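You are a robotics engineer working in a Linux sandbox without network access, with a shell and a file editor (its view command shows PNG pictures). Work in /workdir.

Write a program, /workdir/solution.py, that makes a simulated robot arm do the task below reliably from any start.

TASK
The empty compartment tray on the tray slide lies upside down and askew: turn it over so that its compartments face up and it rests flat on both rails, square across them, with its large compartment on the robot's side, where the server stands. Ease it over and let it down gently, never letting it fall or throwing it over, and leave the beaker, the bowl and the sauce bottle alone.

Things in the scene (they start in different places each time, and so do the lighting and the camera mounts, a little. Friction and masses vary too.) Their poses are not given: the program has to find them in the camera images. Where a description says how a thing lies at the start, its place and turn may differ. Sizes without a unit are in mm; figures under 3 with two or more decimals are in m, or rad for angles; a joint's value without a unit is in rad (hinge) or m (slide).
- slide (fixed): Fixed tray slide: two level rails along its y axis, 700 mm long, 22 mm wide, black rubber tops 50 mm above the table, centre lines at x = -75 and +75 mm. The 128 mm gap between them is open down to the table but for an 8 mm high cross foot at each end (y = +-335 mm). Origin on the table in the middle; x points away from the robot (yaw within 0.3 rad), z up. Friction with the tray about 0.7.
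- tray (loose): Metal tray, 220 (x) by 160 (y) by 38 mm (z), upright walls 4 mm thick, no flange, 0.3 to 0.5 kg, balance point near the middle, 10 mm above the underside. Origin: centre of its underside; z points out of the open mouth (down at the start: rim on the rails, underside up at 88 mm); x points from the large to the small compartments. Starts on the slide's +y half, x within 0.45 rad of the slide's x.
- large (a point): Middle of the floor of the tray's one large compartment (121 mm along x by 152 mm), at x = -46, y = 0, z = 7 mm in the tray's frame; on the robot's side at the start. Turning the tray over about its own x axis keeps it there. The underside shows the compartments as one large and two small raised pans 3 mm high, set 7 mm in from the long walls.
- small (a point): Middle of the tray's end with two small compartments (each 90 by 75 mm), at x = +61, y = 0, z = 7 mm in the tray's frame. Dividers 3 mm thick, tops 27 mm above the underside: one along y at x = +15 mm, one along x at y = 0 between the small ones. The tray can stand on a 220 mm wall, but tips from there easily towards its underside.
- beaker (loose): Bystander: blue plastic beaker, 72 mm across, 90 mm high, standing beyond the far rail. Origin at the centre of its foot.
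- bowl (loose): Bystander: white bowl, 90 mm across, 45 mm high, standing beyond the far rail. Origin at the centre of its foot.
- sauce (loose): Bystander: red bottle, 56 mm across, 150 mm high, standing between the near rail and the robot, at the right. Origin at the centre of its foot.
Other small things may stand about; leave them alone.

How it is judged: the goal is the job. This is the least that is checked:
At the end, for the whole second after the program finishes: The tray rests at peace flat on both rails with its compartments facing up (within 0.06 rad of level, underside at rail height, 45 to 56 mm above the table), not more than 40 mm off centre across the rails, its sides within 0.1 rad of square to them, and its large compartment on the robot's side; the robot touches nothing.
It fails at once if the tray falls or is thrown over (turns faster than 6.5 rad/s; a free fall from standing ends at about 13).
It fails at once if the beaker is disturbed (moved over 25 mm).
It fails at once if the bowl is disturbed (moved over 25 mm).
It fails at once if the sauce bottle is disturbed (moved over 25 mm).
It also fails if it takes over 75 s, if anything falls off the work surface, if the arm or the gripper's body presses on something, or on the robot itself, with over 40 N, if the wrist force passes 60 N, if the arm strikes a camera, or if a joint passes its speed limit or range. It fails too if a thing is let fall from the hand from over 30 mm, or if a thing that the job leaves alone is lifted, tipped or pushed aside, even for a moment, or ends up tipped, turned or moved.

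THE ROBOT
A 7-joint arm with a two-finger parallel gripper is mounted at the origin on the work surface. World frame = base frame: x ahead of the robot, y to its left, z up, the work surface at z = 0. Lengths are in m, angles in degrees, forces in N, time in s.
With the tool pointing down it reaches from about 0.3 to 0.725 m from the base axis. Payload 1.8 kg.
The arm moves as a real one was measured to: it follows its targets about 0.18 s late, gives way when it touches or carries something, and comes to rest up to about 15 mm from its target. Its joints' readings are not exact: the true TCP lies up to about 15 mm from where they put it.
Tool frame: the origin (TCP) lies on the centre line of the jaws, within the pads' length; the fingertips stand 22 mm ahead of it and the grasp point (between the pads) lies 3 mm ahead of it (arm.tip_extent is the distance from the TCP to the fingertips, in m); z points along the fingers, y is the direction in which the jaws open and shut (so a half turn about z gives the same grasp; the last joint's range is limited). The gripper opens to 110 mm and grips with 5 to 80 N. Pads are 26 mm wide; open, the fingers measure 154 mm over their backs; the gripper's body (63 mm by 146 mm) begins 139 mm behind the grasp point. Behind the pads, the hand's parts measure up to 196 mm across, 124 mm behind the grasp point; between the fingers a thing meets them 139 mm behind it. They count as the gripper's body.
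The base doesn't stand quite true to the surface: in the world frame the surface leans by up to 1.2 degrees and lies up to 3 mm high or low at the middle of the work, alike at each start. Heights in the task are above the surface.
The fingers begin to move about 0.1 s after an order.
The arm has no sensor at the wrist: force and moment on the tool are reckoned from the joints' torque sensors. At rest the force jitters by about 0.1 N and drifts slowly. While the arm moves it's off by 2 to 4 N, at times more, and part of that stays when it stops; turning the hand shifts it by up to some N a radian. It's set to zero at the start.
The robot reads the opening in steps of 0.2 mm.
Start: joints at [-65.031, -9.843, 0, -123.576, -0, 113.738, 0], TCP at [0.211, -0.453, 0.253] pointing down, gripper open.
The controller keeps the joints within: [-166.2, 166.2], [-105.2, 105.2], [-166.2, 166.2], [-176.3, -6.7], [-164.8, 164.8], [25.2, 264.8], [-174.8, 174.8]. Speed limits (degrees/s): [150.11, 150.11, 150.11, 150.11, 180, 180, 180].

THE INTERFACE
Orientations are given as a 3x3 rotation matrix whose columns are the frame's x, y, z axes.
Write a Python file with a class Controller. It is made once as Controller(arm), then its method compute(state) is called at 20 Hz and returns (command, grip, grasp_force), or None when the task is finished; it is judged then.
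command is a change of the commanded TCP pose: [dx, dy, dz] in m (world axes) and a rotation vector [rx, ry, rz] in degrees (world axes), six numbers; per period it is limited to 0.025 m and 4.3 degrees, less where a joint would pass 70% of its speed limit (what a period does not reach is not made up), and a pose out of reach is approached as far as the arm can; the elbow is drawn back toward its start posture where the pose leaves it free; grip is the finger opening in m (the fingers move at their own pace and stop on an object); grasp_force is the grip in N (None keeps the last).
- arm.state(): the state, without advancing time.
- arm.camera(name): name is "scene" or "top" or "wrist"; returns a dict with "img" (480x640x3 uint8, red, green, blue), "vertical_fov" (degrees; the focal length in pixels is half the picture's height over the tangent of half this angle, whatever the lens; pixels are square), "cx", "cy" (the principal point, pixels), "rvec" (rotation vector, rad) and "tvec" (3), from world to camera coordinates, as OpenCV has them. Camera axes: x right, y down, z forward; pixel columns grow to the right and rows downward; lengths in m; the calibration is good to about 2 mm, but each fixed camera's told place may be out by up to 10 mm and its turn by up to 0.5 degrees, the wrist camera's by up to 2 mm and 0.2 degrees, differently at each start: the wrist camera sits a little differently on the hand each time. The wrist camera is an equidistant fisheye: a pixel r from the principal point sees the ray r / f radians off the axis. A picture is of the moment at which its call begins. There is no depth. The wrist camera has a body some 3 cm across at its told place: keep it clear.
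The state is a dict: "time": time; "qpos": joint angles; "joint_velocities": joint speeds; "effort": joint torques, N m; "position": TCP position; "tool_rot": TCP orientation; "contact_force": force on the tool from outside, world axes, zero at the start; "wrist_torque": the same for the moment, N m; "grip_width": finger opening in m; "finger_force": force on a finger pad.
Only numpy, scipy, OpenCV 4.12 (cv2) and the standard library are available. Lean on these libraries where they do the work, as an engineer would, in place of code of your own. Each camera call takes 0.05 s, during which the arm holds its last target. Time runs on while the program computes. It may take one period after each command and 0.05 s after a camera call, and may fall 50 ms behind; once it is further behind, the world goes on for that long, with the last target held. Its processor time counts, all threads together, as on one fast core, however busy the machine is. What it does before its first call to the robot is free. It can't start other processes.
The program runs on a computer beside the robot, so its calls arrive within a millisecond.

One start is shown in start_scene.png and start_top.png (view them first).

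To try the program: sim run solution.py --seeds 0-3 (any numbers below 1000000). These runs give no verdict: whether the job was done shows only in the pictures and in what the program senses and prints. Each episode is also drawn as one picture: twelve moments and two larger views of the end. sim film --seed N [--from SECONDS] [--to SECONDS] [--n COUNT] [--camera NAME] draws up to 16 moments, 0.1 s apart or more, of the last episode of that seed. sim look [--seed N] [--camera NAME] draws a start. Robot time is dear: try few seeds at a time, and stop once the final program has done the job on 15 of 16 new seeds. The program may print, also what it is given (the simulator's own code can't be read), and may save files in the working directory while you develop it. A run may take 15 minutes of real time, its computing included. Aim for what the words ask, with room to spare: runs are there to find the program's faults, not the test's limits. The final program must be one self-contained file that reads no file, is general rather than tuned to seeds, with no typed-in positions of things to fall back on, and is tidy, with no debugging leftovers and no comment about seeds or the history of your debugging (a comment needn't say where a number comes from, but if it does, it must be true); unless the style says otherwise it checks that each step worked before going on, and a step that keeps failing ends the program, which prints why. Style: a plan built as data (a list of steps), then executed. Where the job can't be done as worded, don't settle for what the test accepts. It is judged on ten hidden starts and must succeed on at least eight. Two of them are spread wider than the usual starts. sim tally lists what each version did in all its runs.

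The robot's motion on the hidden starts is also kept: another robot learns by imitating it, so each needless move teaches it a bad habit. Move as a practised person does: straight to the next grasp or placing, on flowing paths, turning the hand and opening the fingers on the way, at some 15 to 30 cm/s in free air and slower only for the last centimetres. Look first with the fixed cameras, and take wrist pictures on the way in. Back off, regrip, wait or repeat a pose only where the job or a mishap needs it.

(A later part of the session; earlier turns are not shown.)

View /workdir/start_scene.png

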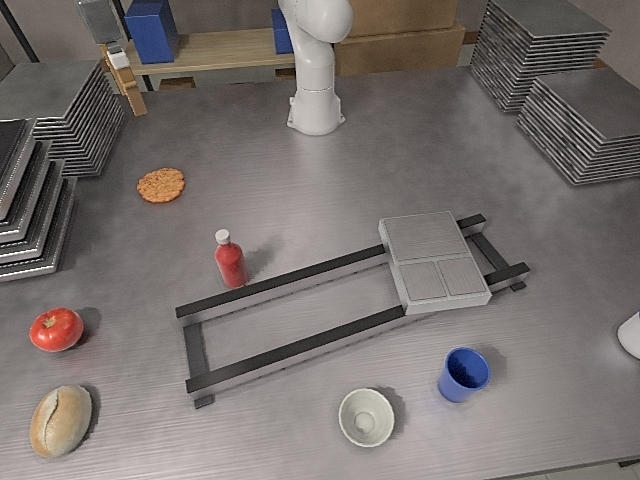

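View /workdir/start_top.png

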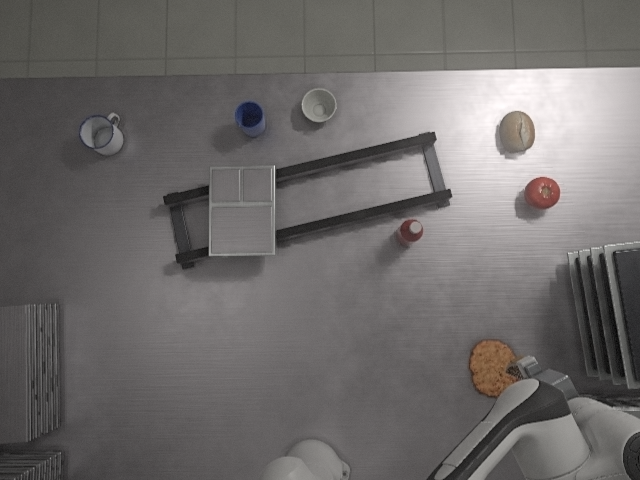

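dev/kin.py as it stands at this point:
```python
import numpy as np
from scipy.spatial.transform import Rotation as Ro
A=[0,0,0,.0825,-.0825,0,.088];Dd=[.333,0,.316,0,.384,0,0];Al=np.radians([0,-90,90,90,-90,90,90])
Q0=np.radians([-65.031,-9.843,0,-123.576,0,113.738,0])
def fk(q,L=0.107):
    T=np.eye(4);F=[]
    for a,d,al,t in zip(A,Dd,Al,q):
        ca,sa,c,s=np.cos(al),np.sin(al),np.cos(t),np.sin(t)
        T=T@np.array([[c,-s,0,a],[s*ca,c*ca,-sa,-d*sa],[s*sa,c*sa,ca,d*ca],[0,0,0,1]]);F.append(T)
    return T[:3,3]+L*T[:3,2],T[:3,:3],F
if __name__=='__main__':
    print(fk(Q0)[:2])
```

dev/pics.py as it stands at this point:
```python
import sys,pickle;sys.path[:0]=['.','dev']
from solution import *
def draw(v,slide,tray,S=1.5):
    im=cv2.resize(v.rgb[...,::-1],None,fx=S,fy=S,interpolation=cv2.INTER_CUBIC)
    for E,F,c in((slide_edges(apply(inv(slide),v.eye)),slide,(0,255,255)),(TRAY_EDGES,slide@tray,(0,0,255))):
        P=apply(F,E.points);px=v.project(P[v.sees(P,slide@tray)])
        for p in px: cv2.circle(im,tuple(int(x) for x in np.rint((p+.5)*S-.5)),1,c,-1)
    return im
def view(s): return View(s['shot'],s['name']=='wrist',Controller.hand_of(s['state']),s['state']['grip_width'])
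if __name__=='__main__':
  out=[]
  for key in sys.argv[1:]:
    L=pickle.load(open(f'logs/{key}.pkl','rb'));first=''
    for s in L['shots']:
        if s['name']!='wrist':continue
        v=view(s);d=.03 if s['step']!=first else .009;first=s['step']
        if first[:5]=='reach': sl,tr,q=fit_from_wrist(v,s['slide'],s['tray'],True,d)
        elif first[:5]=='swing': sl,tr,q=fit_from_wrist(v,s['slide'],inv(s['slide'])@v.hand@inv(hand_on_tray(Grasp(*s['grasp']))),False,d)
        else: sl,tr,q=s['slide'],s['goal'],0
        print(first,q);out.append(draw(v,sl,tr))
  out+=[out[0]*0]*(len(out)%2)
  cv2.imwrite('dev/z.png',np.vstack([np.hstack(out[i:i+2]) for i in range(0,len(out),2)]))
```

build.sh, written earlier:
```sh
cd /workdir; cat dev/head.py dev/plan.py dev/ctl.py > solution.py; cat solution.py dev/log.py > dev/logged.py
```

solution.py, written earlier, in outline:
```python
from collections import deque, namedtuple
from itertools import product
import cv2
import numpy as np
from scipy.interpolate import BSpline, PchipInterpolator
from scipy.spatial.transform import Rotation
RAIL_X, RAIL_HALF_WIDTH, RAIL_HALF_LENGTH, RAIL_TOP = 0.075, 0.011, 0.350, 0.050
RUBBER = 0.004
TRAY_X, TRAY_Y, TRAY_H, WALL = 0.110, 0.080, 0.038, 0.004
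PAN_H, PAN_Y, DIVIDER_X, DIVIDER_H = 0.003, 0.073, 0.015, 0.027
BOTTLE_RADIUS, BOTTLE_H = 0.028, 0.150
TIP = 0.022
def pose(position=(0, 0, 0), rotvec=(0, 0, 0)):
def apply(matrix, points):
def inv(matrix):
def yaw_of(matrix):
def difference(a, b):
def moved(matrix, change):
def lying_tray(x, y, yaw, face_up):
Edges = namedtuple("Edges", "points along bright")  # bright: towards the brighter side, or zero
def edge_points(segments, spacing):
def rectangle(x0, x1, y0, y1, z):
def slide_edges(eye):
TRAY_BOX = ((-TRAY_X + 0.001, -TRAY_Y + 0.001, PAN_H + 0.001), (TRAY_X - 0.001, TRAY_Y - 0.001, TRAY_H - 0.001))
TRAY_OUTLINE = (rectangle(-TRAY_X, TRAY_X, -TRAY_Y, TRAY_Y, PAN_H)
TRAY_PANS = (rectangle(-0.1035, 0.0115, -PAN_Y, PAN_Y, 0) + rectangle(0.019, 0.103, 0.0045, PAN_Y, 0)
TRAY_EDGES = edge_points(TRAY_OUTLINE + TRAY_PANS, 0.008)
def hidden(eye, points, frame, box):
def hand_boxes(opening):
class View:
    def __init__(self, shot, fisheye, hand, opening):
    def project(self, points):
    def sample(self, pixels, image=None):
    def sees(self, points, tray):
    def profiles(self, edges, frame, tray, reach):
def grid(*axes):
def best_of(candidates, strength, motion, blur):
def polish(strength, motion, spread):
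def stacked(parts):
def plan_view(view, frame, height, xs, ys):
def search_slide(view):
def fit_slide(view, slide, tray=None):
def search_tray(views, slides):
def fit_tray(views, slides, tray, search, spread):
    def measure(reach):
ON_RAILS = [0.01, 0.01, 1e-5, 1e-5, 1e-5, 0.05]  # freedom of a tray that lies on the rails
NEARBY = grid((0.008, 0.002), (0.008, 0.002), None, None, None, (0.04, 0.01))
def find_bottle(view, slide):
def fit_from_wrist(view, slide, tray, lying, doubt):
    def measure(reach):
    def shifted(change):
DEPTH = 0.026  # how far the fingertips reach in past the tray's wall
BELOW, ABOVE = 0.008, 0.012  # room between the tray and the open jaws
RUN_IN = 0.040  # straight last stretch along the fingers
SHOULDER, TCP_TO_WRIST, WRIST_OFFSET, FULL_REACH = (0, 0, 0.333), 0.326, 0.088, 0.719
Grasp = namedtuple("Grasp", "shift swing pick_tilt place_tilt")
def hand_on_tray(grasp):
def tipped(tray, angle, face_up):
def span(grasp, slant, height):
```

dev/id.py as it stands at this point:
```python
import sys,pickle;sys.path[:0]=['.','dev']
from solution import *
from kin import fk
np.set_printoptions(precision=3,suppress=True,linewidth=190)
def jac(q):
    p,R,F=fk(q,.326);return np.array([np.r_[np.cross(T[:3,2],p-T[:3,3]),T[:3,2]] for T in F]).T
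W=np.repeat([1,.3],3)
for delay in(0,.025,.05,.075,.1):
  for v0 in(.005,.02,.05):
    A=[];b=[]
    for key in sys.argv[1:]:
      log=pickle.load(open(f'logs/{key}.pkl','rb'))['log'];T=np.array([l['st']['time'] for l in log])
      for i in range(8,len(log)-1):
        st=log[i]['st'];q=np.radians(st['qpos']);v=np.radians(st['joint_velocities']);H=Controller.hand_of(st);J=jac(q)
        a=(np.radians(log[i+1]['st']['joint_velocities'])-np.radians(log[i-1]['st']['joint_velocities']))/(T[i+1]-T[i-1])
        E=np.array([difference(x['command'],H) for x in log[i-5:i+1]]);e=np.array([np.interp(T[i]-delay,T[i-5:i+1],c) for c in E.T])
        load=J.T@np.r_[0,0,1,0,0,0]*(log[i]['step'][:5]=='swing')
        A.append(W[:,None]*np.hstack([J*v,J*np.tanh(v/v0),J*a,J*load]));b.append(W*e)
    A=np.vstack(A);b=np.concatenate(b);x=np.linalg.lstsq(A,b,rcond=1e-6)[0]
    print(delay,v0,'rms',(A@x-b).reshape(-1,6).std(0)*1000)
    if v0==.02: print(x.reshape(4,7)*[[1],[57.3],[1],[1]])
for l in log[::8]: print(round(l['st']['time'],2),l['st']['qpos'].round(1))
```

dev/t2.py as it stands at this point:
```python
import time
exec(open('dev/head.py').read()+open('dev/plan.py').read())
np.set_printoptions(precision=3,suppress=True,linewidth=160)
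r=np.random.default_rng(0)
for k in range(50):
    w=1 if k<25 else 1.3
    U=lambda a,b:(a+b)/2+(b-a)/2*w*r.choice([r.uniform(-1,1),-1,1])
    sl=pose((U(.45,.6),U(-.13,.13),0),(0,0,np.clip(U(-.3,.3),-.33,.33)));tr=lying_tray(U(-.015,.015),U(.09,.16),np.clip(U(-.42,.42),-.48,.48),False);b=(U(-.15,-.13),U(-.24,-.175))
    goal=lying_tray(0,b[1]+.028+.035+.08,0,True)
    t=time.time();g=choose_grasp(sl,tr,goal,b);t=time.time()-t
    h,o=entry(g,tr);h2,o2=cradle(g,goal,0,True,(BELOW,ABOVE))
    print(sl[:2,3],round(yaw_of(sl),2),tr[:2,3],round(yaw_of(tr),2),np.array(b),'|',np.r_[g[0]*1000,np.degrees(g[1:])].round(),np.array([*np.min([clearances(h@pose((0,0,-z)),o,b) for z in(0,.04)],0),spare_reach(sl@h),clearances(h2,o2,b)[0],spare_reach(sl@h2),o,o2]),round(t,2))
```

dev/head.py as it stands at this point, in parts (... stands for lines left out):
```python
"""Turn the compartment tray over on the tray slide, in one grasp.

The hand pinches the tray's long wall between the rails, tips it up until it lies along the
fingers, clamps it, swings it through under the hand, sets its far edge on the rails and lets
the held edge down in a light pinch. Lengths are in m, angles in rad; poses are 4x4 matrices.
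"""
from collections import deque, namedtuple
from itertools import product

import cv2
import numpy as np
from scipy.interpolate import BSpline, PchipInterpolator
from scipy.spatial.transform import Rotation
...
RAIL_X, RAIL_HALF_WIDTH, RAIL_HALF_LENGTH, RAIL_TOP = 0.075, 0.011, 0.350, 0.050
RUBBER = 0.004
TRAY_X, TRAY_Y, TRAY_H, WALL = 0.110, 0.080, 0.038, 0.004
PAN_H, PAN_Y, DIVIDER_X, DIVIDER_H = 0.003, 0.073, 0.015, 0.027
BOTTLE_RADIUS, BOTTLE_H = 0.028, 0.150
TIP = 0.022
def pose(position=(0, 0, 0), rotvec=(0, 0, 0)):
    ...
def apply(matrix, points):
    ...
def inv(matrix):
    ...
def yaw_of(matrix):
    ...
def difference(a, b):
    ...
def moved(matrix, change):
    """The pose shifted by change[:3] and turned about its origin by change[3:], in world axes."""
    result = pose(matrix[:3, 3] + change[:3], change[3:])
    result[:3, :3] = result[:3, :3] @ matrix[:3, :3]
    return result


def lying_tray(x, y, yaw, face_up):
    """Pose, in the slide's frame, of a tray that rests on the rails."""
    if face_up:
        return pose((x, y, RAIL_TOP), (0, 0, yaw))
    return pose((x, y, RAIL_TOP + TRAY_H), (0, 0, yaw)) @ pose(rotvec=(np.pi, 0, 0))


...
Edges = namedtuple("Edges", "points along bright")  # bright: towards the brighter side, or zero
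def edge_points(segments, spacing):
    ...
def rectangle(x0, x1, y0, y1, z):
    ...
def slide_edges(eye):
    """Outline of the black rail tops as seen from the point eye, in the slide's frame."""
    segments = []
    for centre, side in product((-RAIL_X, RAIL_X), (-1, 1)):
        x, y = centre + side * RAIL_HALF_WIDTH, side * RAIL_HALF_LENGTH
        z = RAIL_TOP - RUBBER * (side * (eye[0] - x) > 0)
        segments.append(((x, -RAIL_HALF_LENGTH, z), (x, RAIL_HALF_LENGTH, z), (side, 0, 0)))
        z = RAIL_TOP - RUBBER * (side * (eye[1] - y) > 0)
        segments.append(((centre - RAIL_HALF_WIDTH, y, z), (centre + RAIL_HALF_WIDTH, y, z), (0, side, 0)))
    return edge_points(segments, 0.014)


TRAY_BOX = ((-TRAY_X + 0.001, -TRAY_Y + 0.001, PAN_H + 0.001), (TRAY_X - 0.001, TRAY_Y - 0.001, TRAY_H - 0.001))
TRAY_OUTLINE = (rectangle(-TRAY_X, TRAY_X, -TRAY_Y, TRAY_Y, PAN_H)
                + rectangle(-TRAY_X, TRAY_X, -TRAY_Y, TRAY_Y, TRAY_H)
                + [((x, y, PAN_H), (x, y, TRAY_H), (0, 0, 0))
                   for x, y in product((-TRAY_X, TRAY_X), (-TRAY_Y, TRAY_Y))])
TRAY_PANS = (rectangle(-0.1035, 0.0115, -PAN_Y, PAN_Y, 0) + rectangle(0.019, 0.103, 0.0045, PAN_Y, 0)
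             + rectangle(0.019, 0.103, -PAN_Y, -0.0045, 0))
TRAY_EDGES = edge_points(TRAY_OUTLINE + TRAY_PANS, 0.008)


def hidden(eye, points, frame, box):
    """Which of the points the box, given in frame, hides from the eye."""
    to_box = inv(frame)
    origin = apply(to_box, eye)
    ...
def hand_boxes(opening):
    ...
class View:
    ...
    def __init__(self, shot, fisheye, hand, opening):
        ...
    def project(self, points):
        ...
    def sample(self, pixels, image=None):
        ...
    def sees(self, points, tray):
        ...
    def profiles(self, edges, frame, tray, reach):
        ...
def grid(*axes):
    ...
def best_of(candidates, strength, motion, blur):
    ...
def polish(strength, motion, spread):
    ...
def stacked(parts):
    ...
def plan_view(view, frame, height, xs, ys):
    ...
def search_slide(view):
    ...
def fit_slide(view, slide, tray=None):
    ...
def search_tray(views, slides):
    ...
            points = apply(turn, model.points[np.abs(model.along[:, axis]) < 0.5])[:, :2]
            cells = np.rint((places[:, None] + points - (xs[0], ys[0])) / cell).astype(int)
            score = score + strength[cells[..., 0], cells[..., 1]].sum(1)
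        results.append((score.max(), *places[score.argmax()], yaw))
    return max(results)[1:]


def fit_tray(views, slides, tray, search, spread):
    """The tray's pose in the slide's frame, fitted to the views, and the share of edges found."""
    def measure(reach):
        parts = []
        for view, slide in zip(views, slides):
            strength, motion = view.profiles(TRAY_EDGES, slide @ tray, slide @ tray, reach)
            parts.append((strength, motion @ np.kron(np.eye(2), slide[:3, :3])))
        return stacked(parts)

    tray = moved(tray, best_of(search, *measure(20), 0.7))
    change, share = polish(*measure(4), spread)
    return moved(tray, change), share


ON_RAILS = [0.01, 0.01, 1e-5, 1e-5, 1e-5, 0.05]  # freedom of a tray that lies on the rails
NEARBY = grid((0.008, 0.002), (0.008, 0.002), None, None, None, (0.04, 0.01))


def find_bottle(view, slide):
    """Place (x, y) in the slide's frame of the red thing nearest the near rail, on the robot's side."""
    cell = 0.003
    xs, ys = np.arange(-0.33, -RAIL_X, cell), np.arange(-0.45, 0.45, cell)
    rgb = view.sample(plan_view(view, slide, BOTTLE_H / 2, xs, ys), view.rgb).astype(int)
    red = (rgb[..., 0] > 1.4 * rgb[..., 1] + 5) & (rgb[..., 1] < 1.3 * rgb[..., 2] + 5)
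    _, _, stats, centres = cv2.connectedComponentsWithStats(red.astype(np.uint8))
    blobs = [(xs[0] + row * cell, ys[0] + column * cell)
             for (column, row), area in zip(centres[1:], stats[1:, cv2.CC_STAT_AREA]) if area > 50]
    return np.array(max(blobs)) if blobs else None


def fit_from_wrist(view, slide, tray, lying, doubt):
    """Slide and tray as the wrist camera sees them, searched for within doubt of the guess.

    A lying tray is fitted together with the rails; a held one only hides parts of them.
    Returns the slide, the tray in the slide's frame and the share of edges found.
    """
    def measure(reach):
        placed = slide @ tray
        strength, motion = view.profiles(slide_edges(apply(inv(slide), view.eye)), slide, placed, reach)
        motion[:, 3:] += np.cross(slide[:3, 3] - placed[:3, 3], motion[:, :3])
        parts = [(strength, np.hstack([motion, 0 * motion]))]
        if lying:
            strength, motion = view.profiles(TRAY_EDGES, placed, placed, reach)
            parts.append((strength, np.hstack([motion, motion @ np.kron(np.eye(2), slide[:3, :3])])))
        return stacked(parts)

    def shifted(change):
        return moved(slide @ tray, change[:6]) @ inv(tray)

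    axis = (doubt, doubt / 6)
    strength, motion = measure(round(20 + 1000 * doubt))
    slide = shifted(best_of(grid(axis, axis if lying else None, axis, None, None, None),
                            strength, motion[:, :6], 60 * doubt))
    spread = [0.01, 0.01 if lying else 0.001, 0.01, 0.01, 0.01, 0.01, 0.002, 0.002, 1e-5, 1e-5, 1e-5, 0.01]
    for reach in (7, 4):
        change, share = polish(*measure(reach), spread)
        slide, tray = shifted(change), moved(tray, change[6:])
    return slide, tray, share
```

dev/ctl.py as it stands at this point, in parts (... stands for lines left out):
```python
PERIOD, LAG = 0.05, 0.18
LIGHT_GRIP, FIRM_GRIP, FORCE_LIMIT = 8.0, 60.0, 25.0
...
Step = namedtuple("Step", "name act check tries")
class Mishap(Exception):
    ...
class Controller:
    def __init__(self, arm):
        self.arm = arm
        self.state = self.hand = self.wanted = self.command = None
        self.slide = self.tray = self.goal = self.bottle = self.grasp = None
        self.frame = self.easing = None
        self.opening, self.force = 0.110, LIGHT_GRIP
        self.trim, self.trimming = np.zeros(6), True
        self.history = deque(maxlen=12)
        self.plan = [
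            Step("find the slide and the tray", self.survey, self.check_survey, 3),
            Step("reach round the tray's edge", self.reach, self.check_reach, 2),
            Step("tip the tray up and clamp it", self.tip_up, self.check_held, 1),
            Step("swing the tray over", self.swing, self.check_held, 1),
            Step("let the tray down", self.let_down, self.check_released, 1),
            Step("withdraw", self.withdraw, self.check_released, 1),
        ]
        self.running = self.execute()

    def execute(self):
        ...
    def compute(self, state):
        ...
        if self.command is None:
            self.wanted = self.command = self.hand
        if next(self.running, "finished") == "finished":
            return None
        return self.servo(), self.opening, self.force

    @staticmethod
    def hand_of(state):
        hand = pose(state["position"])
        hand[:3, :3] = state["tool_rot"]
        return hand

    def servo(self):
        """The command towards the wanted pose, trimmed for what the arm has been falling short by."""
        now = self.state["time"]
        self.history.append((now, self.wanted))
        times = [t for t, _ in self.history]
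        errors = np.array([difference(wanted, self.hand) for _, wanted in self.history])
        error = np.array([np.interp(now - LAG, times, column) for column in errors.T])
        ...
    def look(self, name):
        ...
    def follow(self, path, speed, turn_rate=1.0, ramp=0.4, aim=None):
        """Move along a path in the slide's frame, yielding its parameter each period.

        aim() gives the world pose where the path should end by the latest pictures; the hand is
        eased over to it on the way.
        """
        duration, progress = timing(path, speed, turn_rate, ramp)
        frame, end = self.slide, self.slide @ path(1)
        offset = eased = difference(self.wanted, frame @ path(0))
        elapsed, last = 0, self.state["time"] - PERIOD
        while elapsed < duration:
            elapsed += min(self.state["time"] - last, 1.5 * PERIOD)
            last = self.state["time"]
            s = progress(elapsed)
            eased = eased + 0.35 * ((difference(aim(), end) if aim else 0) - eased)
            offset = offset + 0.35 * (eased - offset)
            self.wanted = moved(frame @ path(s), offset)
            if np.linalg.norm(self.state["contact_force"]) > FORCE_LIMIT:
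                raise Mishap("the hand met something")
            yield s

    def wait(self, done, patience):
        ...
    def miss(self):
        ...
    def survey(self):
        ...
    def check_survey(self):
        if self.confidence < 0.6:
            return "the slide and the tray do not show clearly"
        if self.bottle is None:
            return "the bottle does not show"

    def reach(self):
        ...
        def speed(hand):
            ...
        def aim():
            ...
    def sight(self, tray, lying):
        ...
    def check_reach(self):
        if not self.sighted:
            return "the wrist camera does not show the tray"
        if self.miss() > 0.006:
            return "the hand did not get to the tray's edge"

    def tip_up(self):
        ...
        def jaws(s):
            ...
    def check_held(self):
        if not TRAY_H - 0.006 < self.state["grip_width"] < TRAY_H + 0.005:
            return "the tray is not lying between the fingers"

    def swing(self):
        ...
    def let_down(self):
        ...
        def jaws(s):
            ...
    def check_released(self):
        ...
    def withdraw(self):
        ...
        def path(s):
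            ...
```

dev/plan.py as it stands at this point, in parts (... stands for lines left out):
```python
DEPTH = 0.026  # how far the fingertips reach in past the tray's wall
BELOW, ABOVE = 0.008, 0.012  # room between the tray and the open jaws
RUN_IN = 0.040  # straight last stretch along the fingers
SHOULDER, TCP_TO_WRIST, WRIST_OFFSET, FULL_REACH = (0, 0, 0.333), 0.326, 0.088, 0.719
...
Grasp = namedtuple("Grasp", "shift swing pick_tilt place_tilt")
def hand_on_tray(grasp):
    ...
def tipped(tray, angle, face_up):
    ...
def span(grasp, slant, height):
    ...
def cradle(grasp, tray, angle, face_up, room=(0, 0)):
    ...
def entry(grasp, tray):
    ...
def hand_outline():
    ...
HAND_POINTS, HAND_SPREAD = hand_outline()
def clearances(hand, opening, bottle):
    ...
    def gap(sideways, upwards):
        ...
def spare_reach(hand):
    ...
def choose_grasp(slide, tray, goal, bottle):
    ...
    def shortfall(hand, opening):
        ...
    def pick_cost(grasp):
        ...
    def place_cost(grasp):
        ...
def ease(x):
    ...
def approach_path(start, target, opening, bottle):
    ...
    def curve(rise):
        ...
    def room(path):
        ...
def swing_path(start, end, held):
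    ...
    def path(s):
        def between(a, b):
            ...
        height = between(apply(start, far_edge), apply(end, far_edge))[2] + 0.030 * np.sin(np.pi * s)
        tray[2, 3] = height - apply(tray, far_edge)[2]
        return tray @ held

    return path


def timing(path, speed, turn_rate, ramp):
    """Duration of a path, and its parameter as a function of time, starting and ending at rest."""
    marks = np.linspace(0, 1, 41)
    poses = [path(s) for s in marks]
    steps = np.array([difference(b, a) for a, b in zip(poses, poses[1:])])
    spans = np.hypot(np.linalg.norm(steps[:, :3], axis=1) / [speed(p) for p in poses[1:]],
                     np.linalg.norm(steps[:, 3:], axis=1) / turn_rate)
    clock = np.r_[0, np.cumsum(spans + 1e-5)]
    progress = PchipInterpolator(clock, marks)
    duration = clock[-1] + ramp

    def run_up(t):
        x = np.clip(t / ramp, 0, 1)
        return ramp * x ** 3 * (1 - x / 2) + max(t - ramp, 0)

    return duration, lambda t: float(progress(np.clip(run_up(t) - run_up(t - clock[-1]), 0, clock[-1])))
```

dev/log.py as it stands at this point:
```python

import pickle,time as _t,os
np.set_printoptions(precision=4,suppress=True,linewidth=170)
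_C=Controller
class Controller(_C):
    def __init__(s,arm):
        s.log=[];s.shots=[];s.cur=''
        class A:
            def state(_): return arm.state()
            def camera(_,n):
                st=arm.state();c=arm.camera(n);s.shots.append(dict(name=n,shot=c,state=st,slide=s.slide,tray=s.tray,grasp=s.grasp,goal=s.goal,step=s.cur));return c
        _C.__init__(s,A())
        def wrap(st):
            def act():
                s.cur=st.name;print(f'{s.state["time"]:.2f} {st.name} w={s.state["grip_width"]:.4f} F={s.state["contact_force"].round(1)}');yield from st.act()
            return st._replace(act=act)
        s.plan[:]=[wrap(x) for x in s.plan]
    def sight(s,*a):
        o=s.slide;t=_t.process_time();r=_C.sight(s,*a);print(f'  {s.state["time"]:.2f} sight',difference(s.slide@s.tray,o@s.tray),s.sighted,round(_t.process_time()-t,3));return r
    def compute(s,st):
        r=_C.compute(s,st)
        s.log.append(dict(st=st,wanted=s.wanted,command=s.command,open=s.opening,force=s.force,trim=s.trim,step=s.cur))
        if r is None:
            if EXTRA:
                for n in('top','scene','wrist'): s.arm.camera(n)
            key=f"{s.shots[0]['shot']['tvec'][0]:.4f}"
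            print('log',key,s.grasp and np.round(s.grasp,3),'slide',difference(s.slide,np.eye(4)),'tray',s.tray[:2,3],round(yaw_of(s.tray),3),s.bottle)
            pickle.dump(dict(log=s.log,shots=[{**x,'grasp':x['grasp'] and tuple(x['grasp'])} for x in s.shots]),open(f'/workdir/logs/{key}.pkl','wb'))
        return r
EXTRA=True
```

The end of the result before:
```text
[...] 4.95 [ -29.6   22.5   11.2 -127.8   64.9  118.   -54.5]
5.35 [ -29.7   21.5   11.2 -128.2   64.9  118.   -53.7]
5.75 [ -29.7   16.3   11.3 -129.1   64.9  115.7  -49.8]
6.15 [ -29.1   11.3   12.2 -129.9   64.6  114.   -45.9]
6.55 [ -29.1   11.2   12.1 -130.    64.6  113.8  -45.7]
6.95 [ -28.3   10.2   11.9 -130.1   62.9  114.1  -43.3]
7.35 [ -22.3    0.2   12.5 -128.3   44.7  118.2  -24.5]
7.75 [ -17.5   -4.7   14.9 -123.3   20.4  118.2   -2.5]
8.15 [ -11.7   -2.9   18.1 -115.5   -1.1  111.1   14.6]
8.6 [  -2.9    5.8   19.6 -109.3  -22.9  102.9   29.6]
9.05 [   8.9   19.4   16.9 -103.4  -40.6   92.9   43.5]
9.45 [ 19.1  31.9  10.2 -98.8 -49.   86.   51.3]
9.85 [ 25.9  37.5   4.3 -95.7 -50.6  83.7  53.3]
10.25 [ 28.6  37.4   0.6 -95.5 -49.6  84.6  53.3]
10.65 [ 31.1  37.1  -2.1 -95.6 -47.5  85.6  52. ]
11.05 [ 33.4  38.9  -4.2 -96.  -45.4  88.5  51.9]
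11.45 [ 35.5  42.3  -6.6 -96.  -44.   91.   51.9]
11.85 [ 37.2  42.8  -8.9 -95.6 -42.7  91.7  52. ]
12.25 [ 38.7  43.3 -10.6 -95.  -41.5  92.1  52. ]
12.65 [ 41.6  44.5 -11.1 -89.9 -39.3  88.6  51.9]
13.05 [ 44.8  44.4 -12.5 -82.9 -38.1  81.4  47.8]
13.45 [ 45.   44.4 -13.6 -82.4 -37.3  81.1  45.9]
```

```bash
cd /workdir; cat > dev/id.py <<'E'
import sys,pickle;sys.path[:0]=['.','dev']
from solution import *
from kin import fk
np.set_printoptions(precision=3,suppress=True,linewidth=190)
def jac(q):
    p,R,F=fk(q,.326);return np.array([np.r_[np.cross(T[:3,2],p-T[:3,3]),T[:3,2]] for T in F]).T
W=np.repeat([1,.3],3)
for delay in(.05,.1,.15):
  for mode in(0,1,2):
    A=[];b=[];TT=[]
    for key in sys.argv[1:]:
      log=pickle.load(open(f'logs/{key}.pkl','rb'))['log'];T=np.array([l['st']['time'] for l in log]);z=np.zeros(7);qp=np.radians(log[7]['st']['qpos'])
      for i in range(8,len(log)-1):
        st=log[i]['st'];q=np.radians(st['qpos']);v=np.radians(st['joint_velocities']);H=Controller.hand_of(st);J=jac(q)
        z=np.clip(z+(q-qp)/np.radians([1,.15,.6][mode]),-1,1);qp=q
        a=(np.radians(log[i+1]['st']['joint_velocities'])-np.radians(log[i-1]['st']['joint_velocities']))/(T[i+1]-T[i-1])
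        E=np.array([difference(x['command'],H) for x in log[i-5:i+1]]);e=np.array([np.interp(T[i]-delay,T[i-5:i+1],c) for c in E.T])
        load=J.T@np.r_[0,0,1,0,0,0]*(log[i]['step'][:5]=='swing')
        A.append(W[:,None]*np.hstack([J*v,J*(z if mode else np.tanh(v/.01)),J*a,J,J*(st['effort']-log[0]['st']['effort'])]));b.append(W*e);TT.append(T[i])
    A=np.vstack(A);b=np.concatenate(b);x=np.linalg.lstsq(A,b,rcond=1e-6)[0]
    r=(A@x-b).reshape(-1,6)*1000
    print(delay,mode,'rms',r.std(0))
    if delay==.1: print(x.reshape(5,7)*[[1],[57.3],[1],[57.3],[57.3]])
    if delay==.1 and mode==0: R=r
for t,r in list(zip(TT,R))[::6]:print(round(t,2),r.round(1))
E
python3 dev/id.py -0.0657
```

```text
0.05 0 rms [4.229 2.728 3.986 3.464 2.89  2.743]
0.05 1 rms [4.693 2.859 3.929 3.895 3.04  2.824]
0.05 2 rms [4.584 3.006 4.106 4.156 3.073 3.176]
0.1 0 rms [4.217 2.253 3.538 2.904 2.721 2.477]
[[ 0.135  0.134  0.117  0.163  0.11   0.135  0.143]
 [-0.02   0.361  0.001  0.08   1.12   0.459  0.849]
 [ 0.006  0.009  0.004  0.008  0.007  0.008  0.008]
 [-0.834 -0.403  0.696 -0.297 -0.371  0.525  0.873]
 [ 0.157  0.016 -0.034  0.109  0.402  0.338  1.257]]
0.1 1 rms [4.569 2.427 3.483 3.433 2.789 2.511]
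[[ 0.137  0.141  0.112  0.164  0.12   0.158  0.155]
 [-0.148  0.128  0.091  0.066  0.855  0.177  0.26 ]
 [ 0.008  0.01   0.005  0.007  0.006  0.008  0.009]
 [-0.665 -0.493  0.649 -0.336 -0.296  0.613  1.154]
 [ 0.14   0.011 -0.061  0.117  0.333  0.328  1.613]]
0.1 2 rms [4.493 2.511 3.714 3.675 2.817 2.856]
[[ 0.143  0.145  0.144  0.156  0.127  0.162  0.167]
 [-0.371  0.059 -0.213  0.226  0.603  0.157 -0.003]
 [ 0.008  0.011  0.005  0.009  0.007  0.01   0.008]
 [-0.698 -0.586  0.998 -0.388 -0.253  0.703  0.987]
 [ 0.081  0.006 -0.035  0.116  0.376  0.376  1.495]]
0.15 0 rms [4.281 2.004 3.418 2.583 2.705 2.327]
0.15 1 rms [4.511 2.201 3.328 3.151 2.674 2.295]
0.15 2 rms [4.457 2.252 3.603 3.375 2.708 2.633]
0.8 [  2.6  -3.1  -1.2   1.3  -0.8 -10.2]
1.1 [ 9.  -2.8 -0.1  2.   2.8 -2.5]
1.4 [ 7.   1.  -0.9  2.7  4.8 -2.5]
1.7 [ 8.3 -1.9 -1.5 -0.7  2.7 -1.7]
2.0 [ 2.5  3.7  0.9  0.7  2.9 -0.4]
2.3 [ 0.6  1.4  2.2 -2.4  0.   0.9]
2.65 [-10.   -4.5   4.6  -8.9   5.8  -5.9]
2.95 [-7.1  0.9  5.4 -7.6  1.7 -1.7]
3.35 [-7.2 -2.8  0.9  0.1  0.2 -0.6]
3.65 [-0.7 -1.1  4.2  2.1  1.1 -1.4]
3.95 [-1.4 -1.2  2.6  2.8  3.  -0.8]
4.25 [-2.4 -1.5 -4.1  1.5  2.2  3.3]
4.55 [-2.8 -0.1 -2.9  1.6  3.3  5.9]
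4.85 [-1.1 -1.8 -2.6  0.9  2.4  4. ]
5.15 [-0.6 -1.  -2.3  1.7  2.5  3.5]
5.45 [ 3.8 -0.7 -5.4  2.8  0.8 -0.4]
5.75 [ 7.2 -1.   0.2  5.5 -1.9 -1.9]
6.05 [ 0.2 -0.4 -3.6 -0.7  0.1  4. ]
6.35 [ 4.1 -0.4 -0.1  0.2 -3.5  1.2]
6.65 [ 6.2  2.2  6.5  4.5 -5.3 -1.2]
6.95 [4.3 1.9 1.4 6.9 0.2 1.2]
7.25 [4.9 0.1 2.  1.2 0.8 3. ]
7.55 [ 3.2 -4.4 -1.  -3.  -2.9 -0.8]
7.85 [-1.3 -2.4  0.2 -2.1 -4.   0.4]
8.15 [-3.8 -2.  -1.4 -1.6 -4.   0.3]
8.5 [-5.8 -7.6 -4.2 -2.9 -1.6 -1.4]
8.8 [-4.2 -1.5 -4.4  2.1 -2.6  1.8]
9.15 [-2.4 -5.7 -2.7  1.9 -3.1  3.3]
9.45 [ 0.7 -3.8  1.2  0.  -5.9  4.6]
9.75 [-1.7 -1.1 -4.1  3.9 -0.4  3.4]
10.05 [ 1.2 -0.9 -7.2  3.  -1.6  1.7]
10.35 [ 4.1  1.2  0.5 -1.6 -0.9  3. ]
10.65 [ 2.4  1.9 -1.2  1.6  0.6  2.2]
10.95 [ 1.4  1.9 -2.6  1.8 -0.8  2.2]
11.25 [-3.2  0.6 -4.8  2.8  2.1  2.2]
11.55 [-4.9 -2.8  0.9  1.   2.7  2.6]
11.85 [-3.5 -1.3  5.7  2.8  2.4  3.1]
12.15 [-4.4 -2.3  2.8  1.3  3.8  3.5]
12.45 [-3.6 -3.6  5.   1.5 -1.4  0.8]
12.75 [-1.7  0.3  8.1  0.2  0.1  3.8]
13.05 [-0.7 -2.8  6.4  0.1 -0.1  1.5]
13.35 [ 2.4 -0.4  2.6  2.  -0.4  1.8]
```

```bash
cd /workdir; cat > dev/t4.py <<'E'
import sys;sys.path[:0]=['.','dev']
from pics import *
L=pickle.load(open('logs/-0.0657.pkl','rb'));s=L['shots'][2];v=view(s)
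sl,tr,q=fit_from_wrist(v,s['slide'],s['tray'],True,.03)
xs,ys=np.arange(-.12,.12,.00025),np.arange(-.09,.09,.00025)
def rect(v,F,z):
    im=v.sample(plan_view(v,F,z,xs,ys),v.rgb)[...,::-1].copy();im=cv2.normalize(im,None,0,255,cv2.NORM_MINMAX)
    for a,b,_ in TRAY_PANS+rectangle(-.11,.11,-.08,.08,0):
        for t in np.linspace(0,1,12):
            p=np.array(a)*t+np.array(b)*(1-t);cv2.circle(im,(int((p[1]+.09)*4000),int((p[0]+.12)*4000)),2,(0,0,255),-1)
    return im
out=[rect(v,sl@tr,0)]
d=pickle.load(open('data/p7.pkl','rb'));V=[View(d[n],False,np.eye(4),.1) for n in('top','scene')];r=search_slide(V[0]);S=[fit_slide(x,r)[0] for x in V]
tr,_=fit_tray(V,S,lying_tray(*search_tray(V,S),False),NEARBY,ON_RAILS);out+=[rect(a,b@tr,0) for a,b in zip(V,S)]
cv2.imwrite('dev/z.png',np.hstack(out))
for k in range(8):
    d=pickle.load(open(f'data/p{k}.pkl','rb'));v=View(d['top'],False,np.eye(4),.1);S=fit_slide(v,search_slide(v))[0];b=find_bottle(v,S)
    c=v.sample(plan_view(v,S,.075,b[0]+np.arange(-.02,.02,.002),b[1]+np.arange(-.02,.02,.002)),v.rgb).reshape(-1,3).astype(float)
    a=v.sample(plan_view(v,S,.075,np.arange(-.3,-.1,.002),np.arange(0,.3,.002)),v.rgb).reshape(-1,3).astype(float)
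    f=lambda c:(c[:,0]-c[:,1])/(c.sum(1)+20)
    print(np.median(c,0),np.percentile(f(c),[30,50,80]).round(3),np.percentile(f(a),[50,99.9]).round(3))
E
python3 dev/t4.py
```

View /workdir/dev/z.png

```text
[129.   63.   61.5] [0.089 0.2   0.255] [0.005 0.009]
[117.  57.  57.] [0.156 0.238 0.266] [-0.002  0.003]
[164.  91.  89.] [0.046 0.157 0.232] [-0.006 -0.004]
[100.5  50.   49. ] [0.124 0.216 0.255] [0.    0.004]
[119.  65.  65.] [0.045 0.168 0.242] [0.004 0.008]
[175.  102.5 103. ] [0.045 0.14  0.227] [0.005 0.01 ]
[121.5  79.5  80. ] [0.051 0.108 0.162] [0.007 0.009]
[145.  70.  70.] [0.098 0.207 0.257] [-0.002  0.   ]
```

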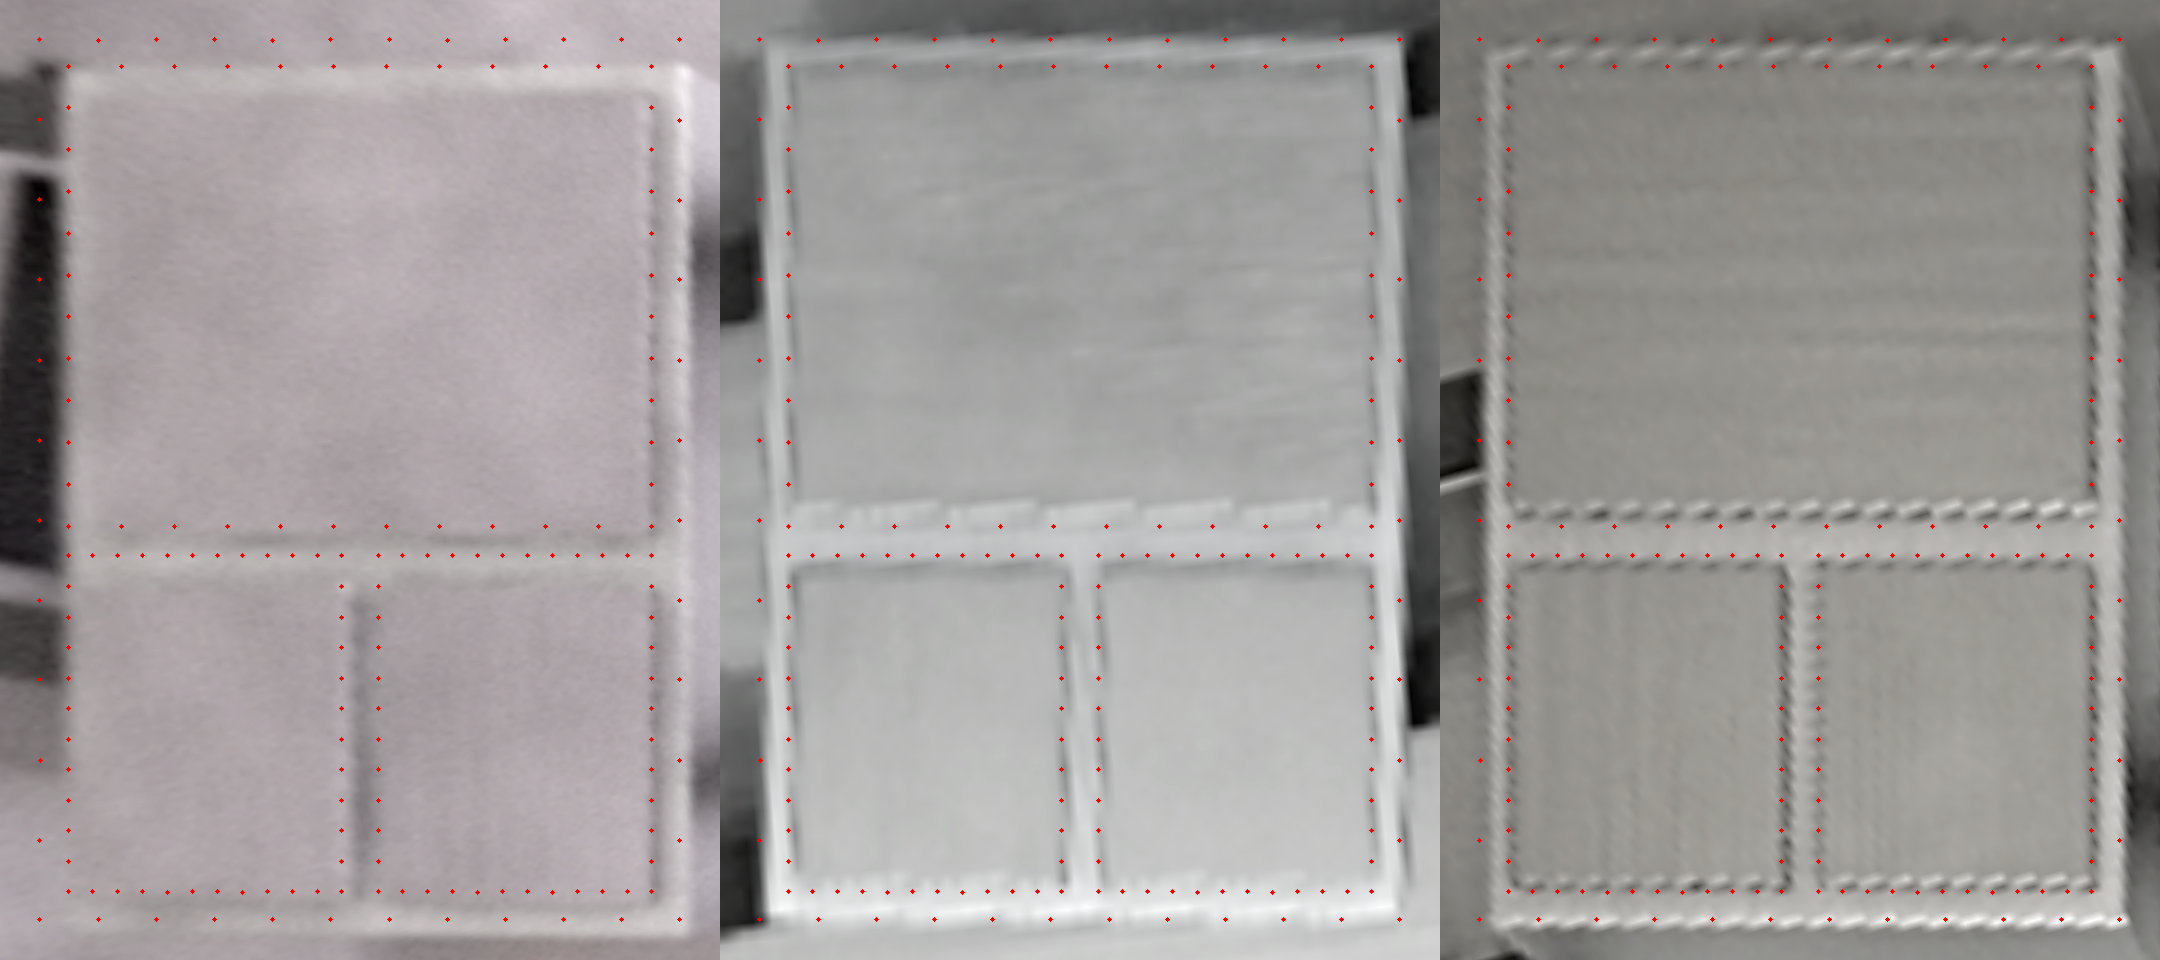

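```bash
cd /workdir; python3 - <<'E'
import re
h=open('dev/head.py').read()
h=h.replace('''(rectangle(-0.1035, 0.0115, -PAN_Y, PAN_Y, 0) + rectangle(0.019, 0.103, 0.0045, PAN_Y, 0)
             + rectangle(0.019, 0.103, -PAN_Y, -0.0045, 0))
TRAY_EDGES = edge_points(TRAY_OUTLINE + TRAY_PANS, 0.008)''','''(rectangle(-0.103, 0.010, -PAN_Y, PAN_Y, 0) + rectangle(0.020, 0.103, 0.005, PAN_Y, 0)
             + rectangle(0.020, 0.103, -PAN_Y, -0.005, 0))
TRAY_EDGES = edge_points(TRAY_OUTLINE + TRAY_PANS, 0.008)''')
h=h.replace('''def fit_tray(views, slides, tray, search, spread):
    """The tray's pose in the slide's frame, fitted to the views, and the share of edges found."""''','''ON_RAILS = [0.01, 0.01, 1e-5, 1e-5, 1e-5, 0.05]  # freedom of a tray that lies on the rails
NEARBY = grid((0.009, 0.0015), (0.009, 0.0015), None, None, None, (0.04, 0.01))


def fit_tray(views, slides, tray, search):
    """Pose of the lying tray in the slide's frame, fitted to the views, and the share of edges found."""''')
h=h.replace('''    tray = moved(tray, best_of(search, *measure(20), 0.7))
    change, share = polish(*measure(4), spread)
    return moved(tray, change), share


ON_RAILS = [0.01, 0.01, 1e-5, 1e-5, 1e-5, 0.05]  # freedom of a tray that lies on the rails
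NEARBY = grid((0.008, 0.002), (0.008, 0.002), None, None, None, (0.04, 0.01))
''','''    tray = moved(tray, best_of(search, *measure(28), 0.7))
    change, share = polish(*measure(4), ON_RAILS)
    return moved(tray, change), share
''')
a=h.index('def find_bottle');b=h.index('def fit_from_wrist')
h=h[:a]+'''def find_bottle(view, slide):
    """Place (x, y), in the slide's frame, of the nearest red thing on the robot's side of the rails."""
    cell = 0.003
    xs, ys = np.arange(-0.30, -RAIL_X, cell), np.arange(-0.42, 0.42, cell)
    r, g, b = np.moveaxis(view.sample(plan_view(view, slide, BOTTLE_H / 2, xs, ys), view.rgb).astype(float), 2, 0)
    red = (r - g > 0.045 * (r + g + b + 20)) & (g - b < 0.4 * (r - g))
    _, _, stats, centres = cv2.connectedComponentsWithStats(red.astype(np.uint8))
    blobs = [np.array([xs[0] + row * cell, ys[0] + column * cell])
             for (column, row), area in zip(centres[1:], stats[1:, cv2.CC_STAT_AREA]) if area > 50]
    return min(blobs, key=np.linalg.norm, default=None)


'''+h[b:]
h=h.replace('''    spread = [0.01, 0.01 if lying else 0.001, 0.01, 0.01, 0.01, 0.01, 0.002, 0.002, 1e-5, 1e-5, 1e-5, 0.01]
    for reach in (7, 4):
        change, share = polish(*measure(reach), spread)
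        slide, tray = shifted(change), moved(tray, change[6:])
    return''','''    spread = [0.01, 0.01 if lying else 0.002, 0.01, 0.01, 0.01, 0.01, 0.002, 0.002, 1e-5, 1e-5, 1e-5, 0.01]
    change, _ = polish(*measure(7), spread)
    slide, tray = shifted(change), moved(tray, change[6:])
    if lying:
        tray = moved(tray, best_of(NEARBY, *tray_profiles([view], [slide], tray, 20), 1.0))
    change, share = polish(*measure(4), spread)
    slide, tray = shifted(change), moved(tray, change[6:])
    return''')
a=h.index('def fit_tray');b=h.index('def find_bottle')
h=h[:a]+'''def tray_profiles(views, slides, tray, reach):
    """The tray's edge profiles in all views, for shifts and turns along the slide's axes."""
    parts = []
    for view, slide in zip(views, slides):
        strength, motion = view.profiles(TRAY_EDGES, slide @ tray, slide @ tray, reach)
        parts.append((strength, motion @ np.kron(np.eye(2), slide[:3, :3])))
    return stacked(parts)


def fit_tray(views, slides, tray, search):
    """Pose of the lying tray in the slide's frame, fitted to the views, and the share of edges found."""
    tray = moved(tray, best_of(search, *tray_profiles(views, slides, tray, 36), 0.7))
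    change, share = polish(*tray_profiles(views, slides, tray, 4), ON_RAILS)
    return moved(tray, change), share


'''+h[b:]
open('dev/head.py','w').write(h)
E
cat > dev/ctl.py <<'E'


# ---------------------------------------------------------------- doing

PERIOD = 0.05
LIGHT_GRIP, FIRM_GRIP, FORCE_LIMIT = 8.0, 60.0, 25.0
CLEAR_SIGHT = 0.55  # share of a model's edges that a picture must show


class Servo:
    """Commands that make the arm follow a wanted pose with its own lag but without falling short."""

    def __init__(self, hand):
        self.wanted = self.command = hand
        self.lagged = [hand] * 3
        self.error, self.trim = np.zeros(6), np.zeros(6)

    def observe(self, hand, dt):
        source = self.wanted
        for i, stage in enumerate(self.lagged):
            source = self.lagged[i] = moved(stage, difference(source, stage) * dt / (dt + 0.056))
        self.error = difference(source, hand)

    def step(self):
        limit = np.repeat((0.03, 0.09), 3)
        self.trim = np.clip(self.trim + 4.5 * PERIOD * self.error, -limit, limit)
        change = difference(moved(self.wanted, self.trim + np.clip(self.error, -limit, limit)), self.command)
        change /= max(1, np.linalg.norm(change[:3]) / 0.024, np.linalg.norm(change[3:]) / np.radians(4.2))
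        self.command = moved(self.command, change)
        return np.r_[change[:3], np.degrees(change[3:])]

    def miss(self):
        return np.linalg.norm(self.error[:3])


class Mishap(Exception):
    pass


# act and undo are generators that yield once per period; check returns what is wrong, or None.
# After a failure the plan is taken up again `back` steps earlier, until the tries are spent.
Step = namedtuple("Step", "name act check tries undo back", defaults=(1, None, 0))


class Controller:
    def __init__(self, arm):
        self.arm = arm
        self.state = self.servo = None
        self.opening, self.force = 0.110, LIGHT_GRIP
        self.slide = None  # in the world
        self.tray = self.goal = self.bottle = None  # in the slide's frame
        self.grasp, self.confidence, self.sighted = None, 0, False
        self.plan = [
            Step("find the slide, the tray and the bottle", self.survey, self.check_survey, 3),
            Step("reach round the tray's edge", self.reach, self.check_reach, 3, self.back_off),
            Step("tip the tray up and clamp it", self.tip_up, self.check_held, 2, self.put_back, 1),
            Step("swing the tray over", self.swing, self.check_held),
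            Step("let the tray down", self.let_down, self.check_released, 2),
            Step("withdraw the hand", self.withdraw, self.check_released),
            Step("see that the tray lies square", self.inspect, self.check_placed, 2),
        ]
        self.running = self.execute()

    def compute(self, state):
        if self.servo is None:
            self.servo = Servo(hand_of(state))
        else:
            self.servo.observe(hand_of(state), state["time"] - self.state["time"])
        self.state = state
        if next(self.running, "finished") == "finished":
            return None
        return self.servo.step(), self.opening, self.force

    def execute(self):
        index, failures = 0, Counter()
        while index < len(self.plan):
            step = self.plan[index]
            problem = (yield from self.attempt(step.act)) or step.check()
            if problem is None:
                index += 1
                continue
            print(f"Could not {step.name}: {problem}.")
            failures[index] += 1
            stuck = step.undo and (yield from self.attempt(step.undo))
            if stuck or failures[index] >= step.tries:
                print(f"Giving up: {stuck or problem}.")
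                return
            index -= step.back
        print("The tray lies face up and square on the rails.")

    @staticmethod
    def attempt(action):
        try:
            yield from action()
        except Mishap as mishap:
            return str(mishap)

    # -- moving and looking

    def follow(self, path, speed, turn_rate=1.0, ramp=0.4, aim=None, force_limit=FORCE_LIMIT):
        """Move along a path in the slide's frame, yielding its parameter each period.

        aim() gives the world pose where the path should end by the latest pictures; the hand is
        eased over to it on the way.
        """
        duration, progress = timing(path, speed, turn_rate, ramp)
        frame, end = self.slide, self.slide @ path(1)
        offset = eased = difference(self.servo.wanted, frame @ path(0))
        elapsed, last = 0, self.state["time"] - PERIOD
        while elapsed < duration:
            if np.linalg.norm(self.state["contact_force"]) > force_limit:
                self.servo.wanted = hand_of(self.state)
                self.servo.lagged, self.servo.trim = [self.servo.wanted] * 3, np.zeros(6)
                raise Mishap("the hand met something")
            elapsed += min(self.state["time"] - last, 1.5 * PERIOD)
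            last = self.state["time"]
            s = progress(elapsed)
            eased = eased + 0.35 * ((difference(aim(), end) if aim else 0) - eased)
            offset = offset + 0.35 * (eased - offset)
            self.servo.wanted = moved(frame @ path(s), offset)
            yield s

    def wait(self, done, patience):
        deadline = self.state["time"] + patience
        while not done() and self.state["time"] < deadline:
            yield

    def wanted_on_slide(self):
        return inv(self.slide) @ self.servo.wanted

    def look(self, name):
        state = self.arm.state()
        return View(self.arm.camera(name), name == "wrist", hand_of(state), state["grip_width"])

    def sight(self, held=None):
        """Correct the slide's pose, and the tray's unless it is held, from a wrist picture."""
        view = self.look("wrist")
        guess = self.tray if held is None else inv(self.slide) @ view.hand @ inv(held)
        slide, tray, share = fit_from_wrist(view, self.slide, guess, held is None, 0.009 if self.sighted else 0.030)
        if share > CLEAR_SIGHT:
            self.slide, self.tray, self.sighted = slide, tray, True

    # -- the steps

    def survey(self):
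        views = [self.look("top"), self.look("scene")]
        rough = search_slide(views[0])
        slides = [fit_slide(view, rough)[0] for view in views]
        tray = lying_tray(*search_tray(views, slides), False)
        slides, shares = zip(*(fit_slide(view, slide, tray) for view, slide in zip(views, slides)))
        self.tray, share = fit_tray(views, slides, tray, NEARBY)
        self.slide = moved(slides[0], difference(slides[1], slides[0]) / 2)
        self.bottle = find_bottle(views[0], slides[0])
        self.confidence = min(*shares, share)
        yield

    def check_survey(self):
        if self.confidence < CLEAR_SIGHT:
            return "the slide and the tray do not show clearly"
        if self.bottle is None:
            return "the bottle does not show"

    def reach(self):
        past_bottle = self.bottle[1] + BOTTLE_RADIUS + 0.050 + TRAY_Y
        self.goal = lying_tray(0, max(past_bottle, -TRAY_Y / 2), 0, True)
        self.grasp = choose_grasp(self.slide, self.tray, self.goal, self.bottle)
        target, self.opening = entry(self.grasp, self.tray)
        path = approach_path(self.wanted_on_slide(), target, self.opening, self.bottle)

        def speed(hand):
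            return np.interp(np.linalg.norm(hand[:3, 3] - target[:3, 3]), (0.02, 0.14), (0.07, 0.30))

        def aim():
            return self.slide @ entry(self.grasp, self.tray)[0]

        distances, self.sighted = [0.22, 0.14, 0.08], False
        for _ in self.follow(path, speed, 1.3, aim=aim):
            if distances and np.linalg.norm(difference(aim(), hand_of(self.state))[:3]) < distances[0]:
                distances.pop(0)
                self.sight()
                if not distances and not self.sighted:
                    raise Mishap("the wrist camera does not show the tray")
            yield
        self.servo.wanted = aim()
        yield from self.wait(lambda: self.servo.miss() < 0.004, 1.5)

    def check_reach(self):
        if self.servo.miss() > 0.006:
            return "the hand did not get to the tray's edge"

    def tipping(self, s):
        room = (BELOW * (1 - ease(s / 0.2)), ABOVE * (1 - s))
        return cradle(self.grasp, self.tray, self.grasp.pick_tilt * max(s - 0.1, 0) / 0.9, False, room)

    def tip_up(self):
        for s in self.follow(lambda s: self.tipping(s)[0], lambda hand: 0.11):
            self.opening = self.tipping(s)[1]
            yield
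        for share in np.arange(1, 7) / 6:
            self.opening = TRAY_H - 0.012 * share
            self.force = LIGHT_GRIP + share * (FIRM_GRIP - LIGHT_GRIP)
            yield
        self.opening = 0
        yield from self.wait(lambda: self.state["finger_force"] > FIRM_GRIP / 2, 0.6)

    def check_held(self):
        if not TRAY_H - 0.009 < self.state["grip_width"] < TRAY_H + 0.003:
            return "the tray is not lying between the fingers"

    def put_back(self):
        self.force = LIGHT_GRIP
        for s in self.follow(lambda s: self.tipping(1 - s)[0], lambda hand: 0.07, force_limit=np.inf):
            self.opening = self.tipping(1 - s)[1]
            yield
        yield from self.back_off()

    def back_off(self):
        path = retreat_path(self.wanted_on_slide(), RUN_IN, 0.07)
        for _ in self.follow(path, lambda hand: 0.12, force_limit=np.inf):
            yield

    def swing(self):
        held = hand_on_tray(self.grasp)
        end = pose((0, 0, 0.002)) @ tipped(self.goal, self.grasp.place_tilt, True)
        path = swing_path(tipped(self.tray, self.grasp.pick_tilt, False), end, held)
        marks, self.sighted = [0.55, 0.78], False
        for s in self.follow(path, lambda hand: 0.25, 0.9, 0.6, lambda: self.slide @ end @ held):
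            if marks and s > marks[0]:
                marks.pop(0)
                self.sight(held)
            yield
        yield from self.wait(lambda: self.servo.miss() < 0.005, 0.6)

    def lowering(self, s):
        room = (BELOW * ease((s - 0.8) / 0.2), ABOVE * s)
        return cradle(self.grasp, self.goal, self.grasp.place_tilt * max(1 - s / 0.9, 0), True, room)

    def let_down(self):
        self.force = LIGHT_GRIP
        for s in self.follow(lambda s: self.lowering(s)[0], lambda hand: 0.08):
            self.opening = self.lowering(s)[1]
            yield
        yield from self.wait(lambda: self.check_released() is None and self.servo.miss() < 0.005, 0.8)

    def check_released(self):
        if self.state["finger_force"] > 0.3:
            return "the fingers still bear on the tray"

    def withdraw(self):
        for _ in self.follow(retreat_path(self.wanted_on_slide(), 0.055, 0.04), lambda hand: 0.18, ramp=0.3):
            yield

    def inspect(self):
        views = [self.look("top"), self.look("scene")]
        slides = [fit_slide(view, self.slide, self.goal)[0] for view in views]
        search = grid((0.045, 0.003), (0.045, 0.003), None, None, None, (0.2, 0.02))
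        self.tray, self.confidence = fit_tray(views, slides, self.goal, search)
        yield

    def check_placed(self):
        if self.confidence < CLEAR_SIGHT:
            return "the tray does not show where it was let down"
        if abs(self.tray[0, 3]) > 0.03 or abs(yaw_of(self.tray)) > 0.08:
            return f"it lies {1000 * self.tray[0, 3]:.0f} mm off centre and {yaw_of(self.tray):.2f} rad askew"
E
python3 - <<'E'
p=open('/workdir/dev/plan.py').read()
p=p.replace('''def timing(''','''def retreat_path(start, back, rise):
    """Straight back along the fingers, then curving upwards."""
    return lambda s: pose((0, 0, rise * max(2 * s - 1, 0) ** 2)) @ start @ pose((0, 0, -back * s * (2 - 0.7 * s)))


def timing(''')
open('/workdir/dev/plan.py','w').write(p)
h=open('/workdir/dev/head.py').read()
h=h.replace('import deque,','import Counter,').replace('''def lying_tray(''','''def hand_of(state):
    hand = pose(state["position"])
    hand[:3, :3] = state["tool_rot"]
    return hand


def lying_tray(''')
open('/workdir/dev/head.py','w').write(h)
l=open('/workdir/dev/log.py').read()
l=l.replace("wanted=s.wanted,command=s.command","wanted=s.servo.wanted,command=s.servo.command,err=s.servo.error").replace("trim=s.trim","trim=s.servo.trim").replace("EXTRA=True","EXTRA=False")
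l=l.replace("difference(s.slide@s.tray,o@s.tray)","difference(s.slide@s.tray,o@(s.tray if a else ot))").replace("o=s.slide;","o=s.slide;ot=s.tray;")
l=l.replace("'tray',s.tray[:2,3],round(yaw_of(s.tray),3),s.bottle)","'\\n  start',s.shots[2]['tray'][:2,3],round(yaw_of(s.shots[2]['tray']),3),'FINAL',s.tray[:2,3]-s.goal[:2,3],round(yaw_of(s.tray),3),round(s.confidence,2),'bottle',s.bottle)")
l=l.replace("print(f'{s.state[\"time\"]:.2f} {st.name} w","print(f'{s.state[\"time\"]:.2f} {st.name[:9]} w")
open('/workdir/dev/log.py','w').write(l)
E
sed -i 's/Controller.hand_of/hand_of/' dev/*.py; sed -i "s/^    e=np.array.*/    e=l['err']/" dev/show.py; sh dev/build.sh; sim run dev/logged.py --seeds 4
```

```text
seed 4: ran (13.01 s, 0.11 s of it while the program computed)
  peaks (forces smoothed over 0.04 s; joint_speed as a share of its limit): {'wrist_N': 5.44, 'joint_speed': 0.45}
  printed:
    0.00 find the  w=0.1106 F=[0. 0. 0.]
    0.26 reach rou w=0.1106 F=[ 0.1 -0.1  0.1]
      2.51 sight [ 0.0083 -0.0117  0.0007 -0.0013 -0.0007 -0.0099] True 0.06
      2.91 sight [-0.0005  0.0028  0.0002  0.0023  0.0052  0.0022] True 0.077
      3.16 sight [-0.0001  0.0023 -0.0017 -0.0034  0.0077  0.0096] True 0.061
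    4.51 tip the t w=0.0885 F=[ 3.2 -1.3 -4.4]
    6.06 swing the w=0.0346 F=[ 3.5  0.6 -5.5]
      7.56 sight [ 0.0088 -0.0011  0.0007 -0.0032  0.0019 -0.01  ] True 0.053
      8.06 sight [ 0.0023 -0.0004  0.0004  0.0049  0.0028  0.0028] True 0.046
    9.06 let the t w=0.0336 F=[ 4.6  3.3 -3.2]
    10.66 withdraw  w=0.0679 F=[5.5 2.1 1.5]
    11.56 see that  w=0.0692 F=[4.6 3.7 4.2]
    The tray lies face up and square on the rails.
    log -0.0370 [0.012 0.    0.663 0.663] slide [ 0.6131  0.0431 -0.004  -0.0008  0.0261 -0.2615] 
      start [0.003  0.0951] -0.293 FINAL [ 0.0105 -0.0226] 0.01 0.95 bottle [-0.1313 -0.231 ]
seed 4 drawn, picture: /workdir/pics/film_10_4.png
1 run
```

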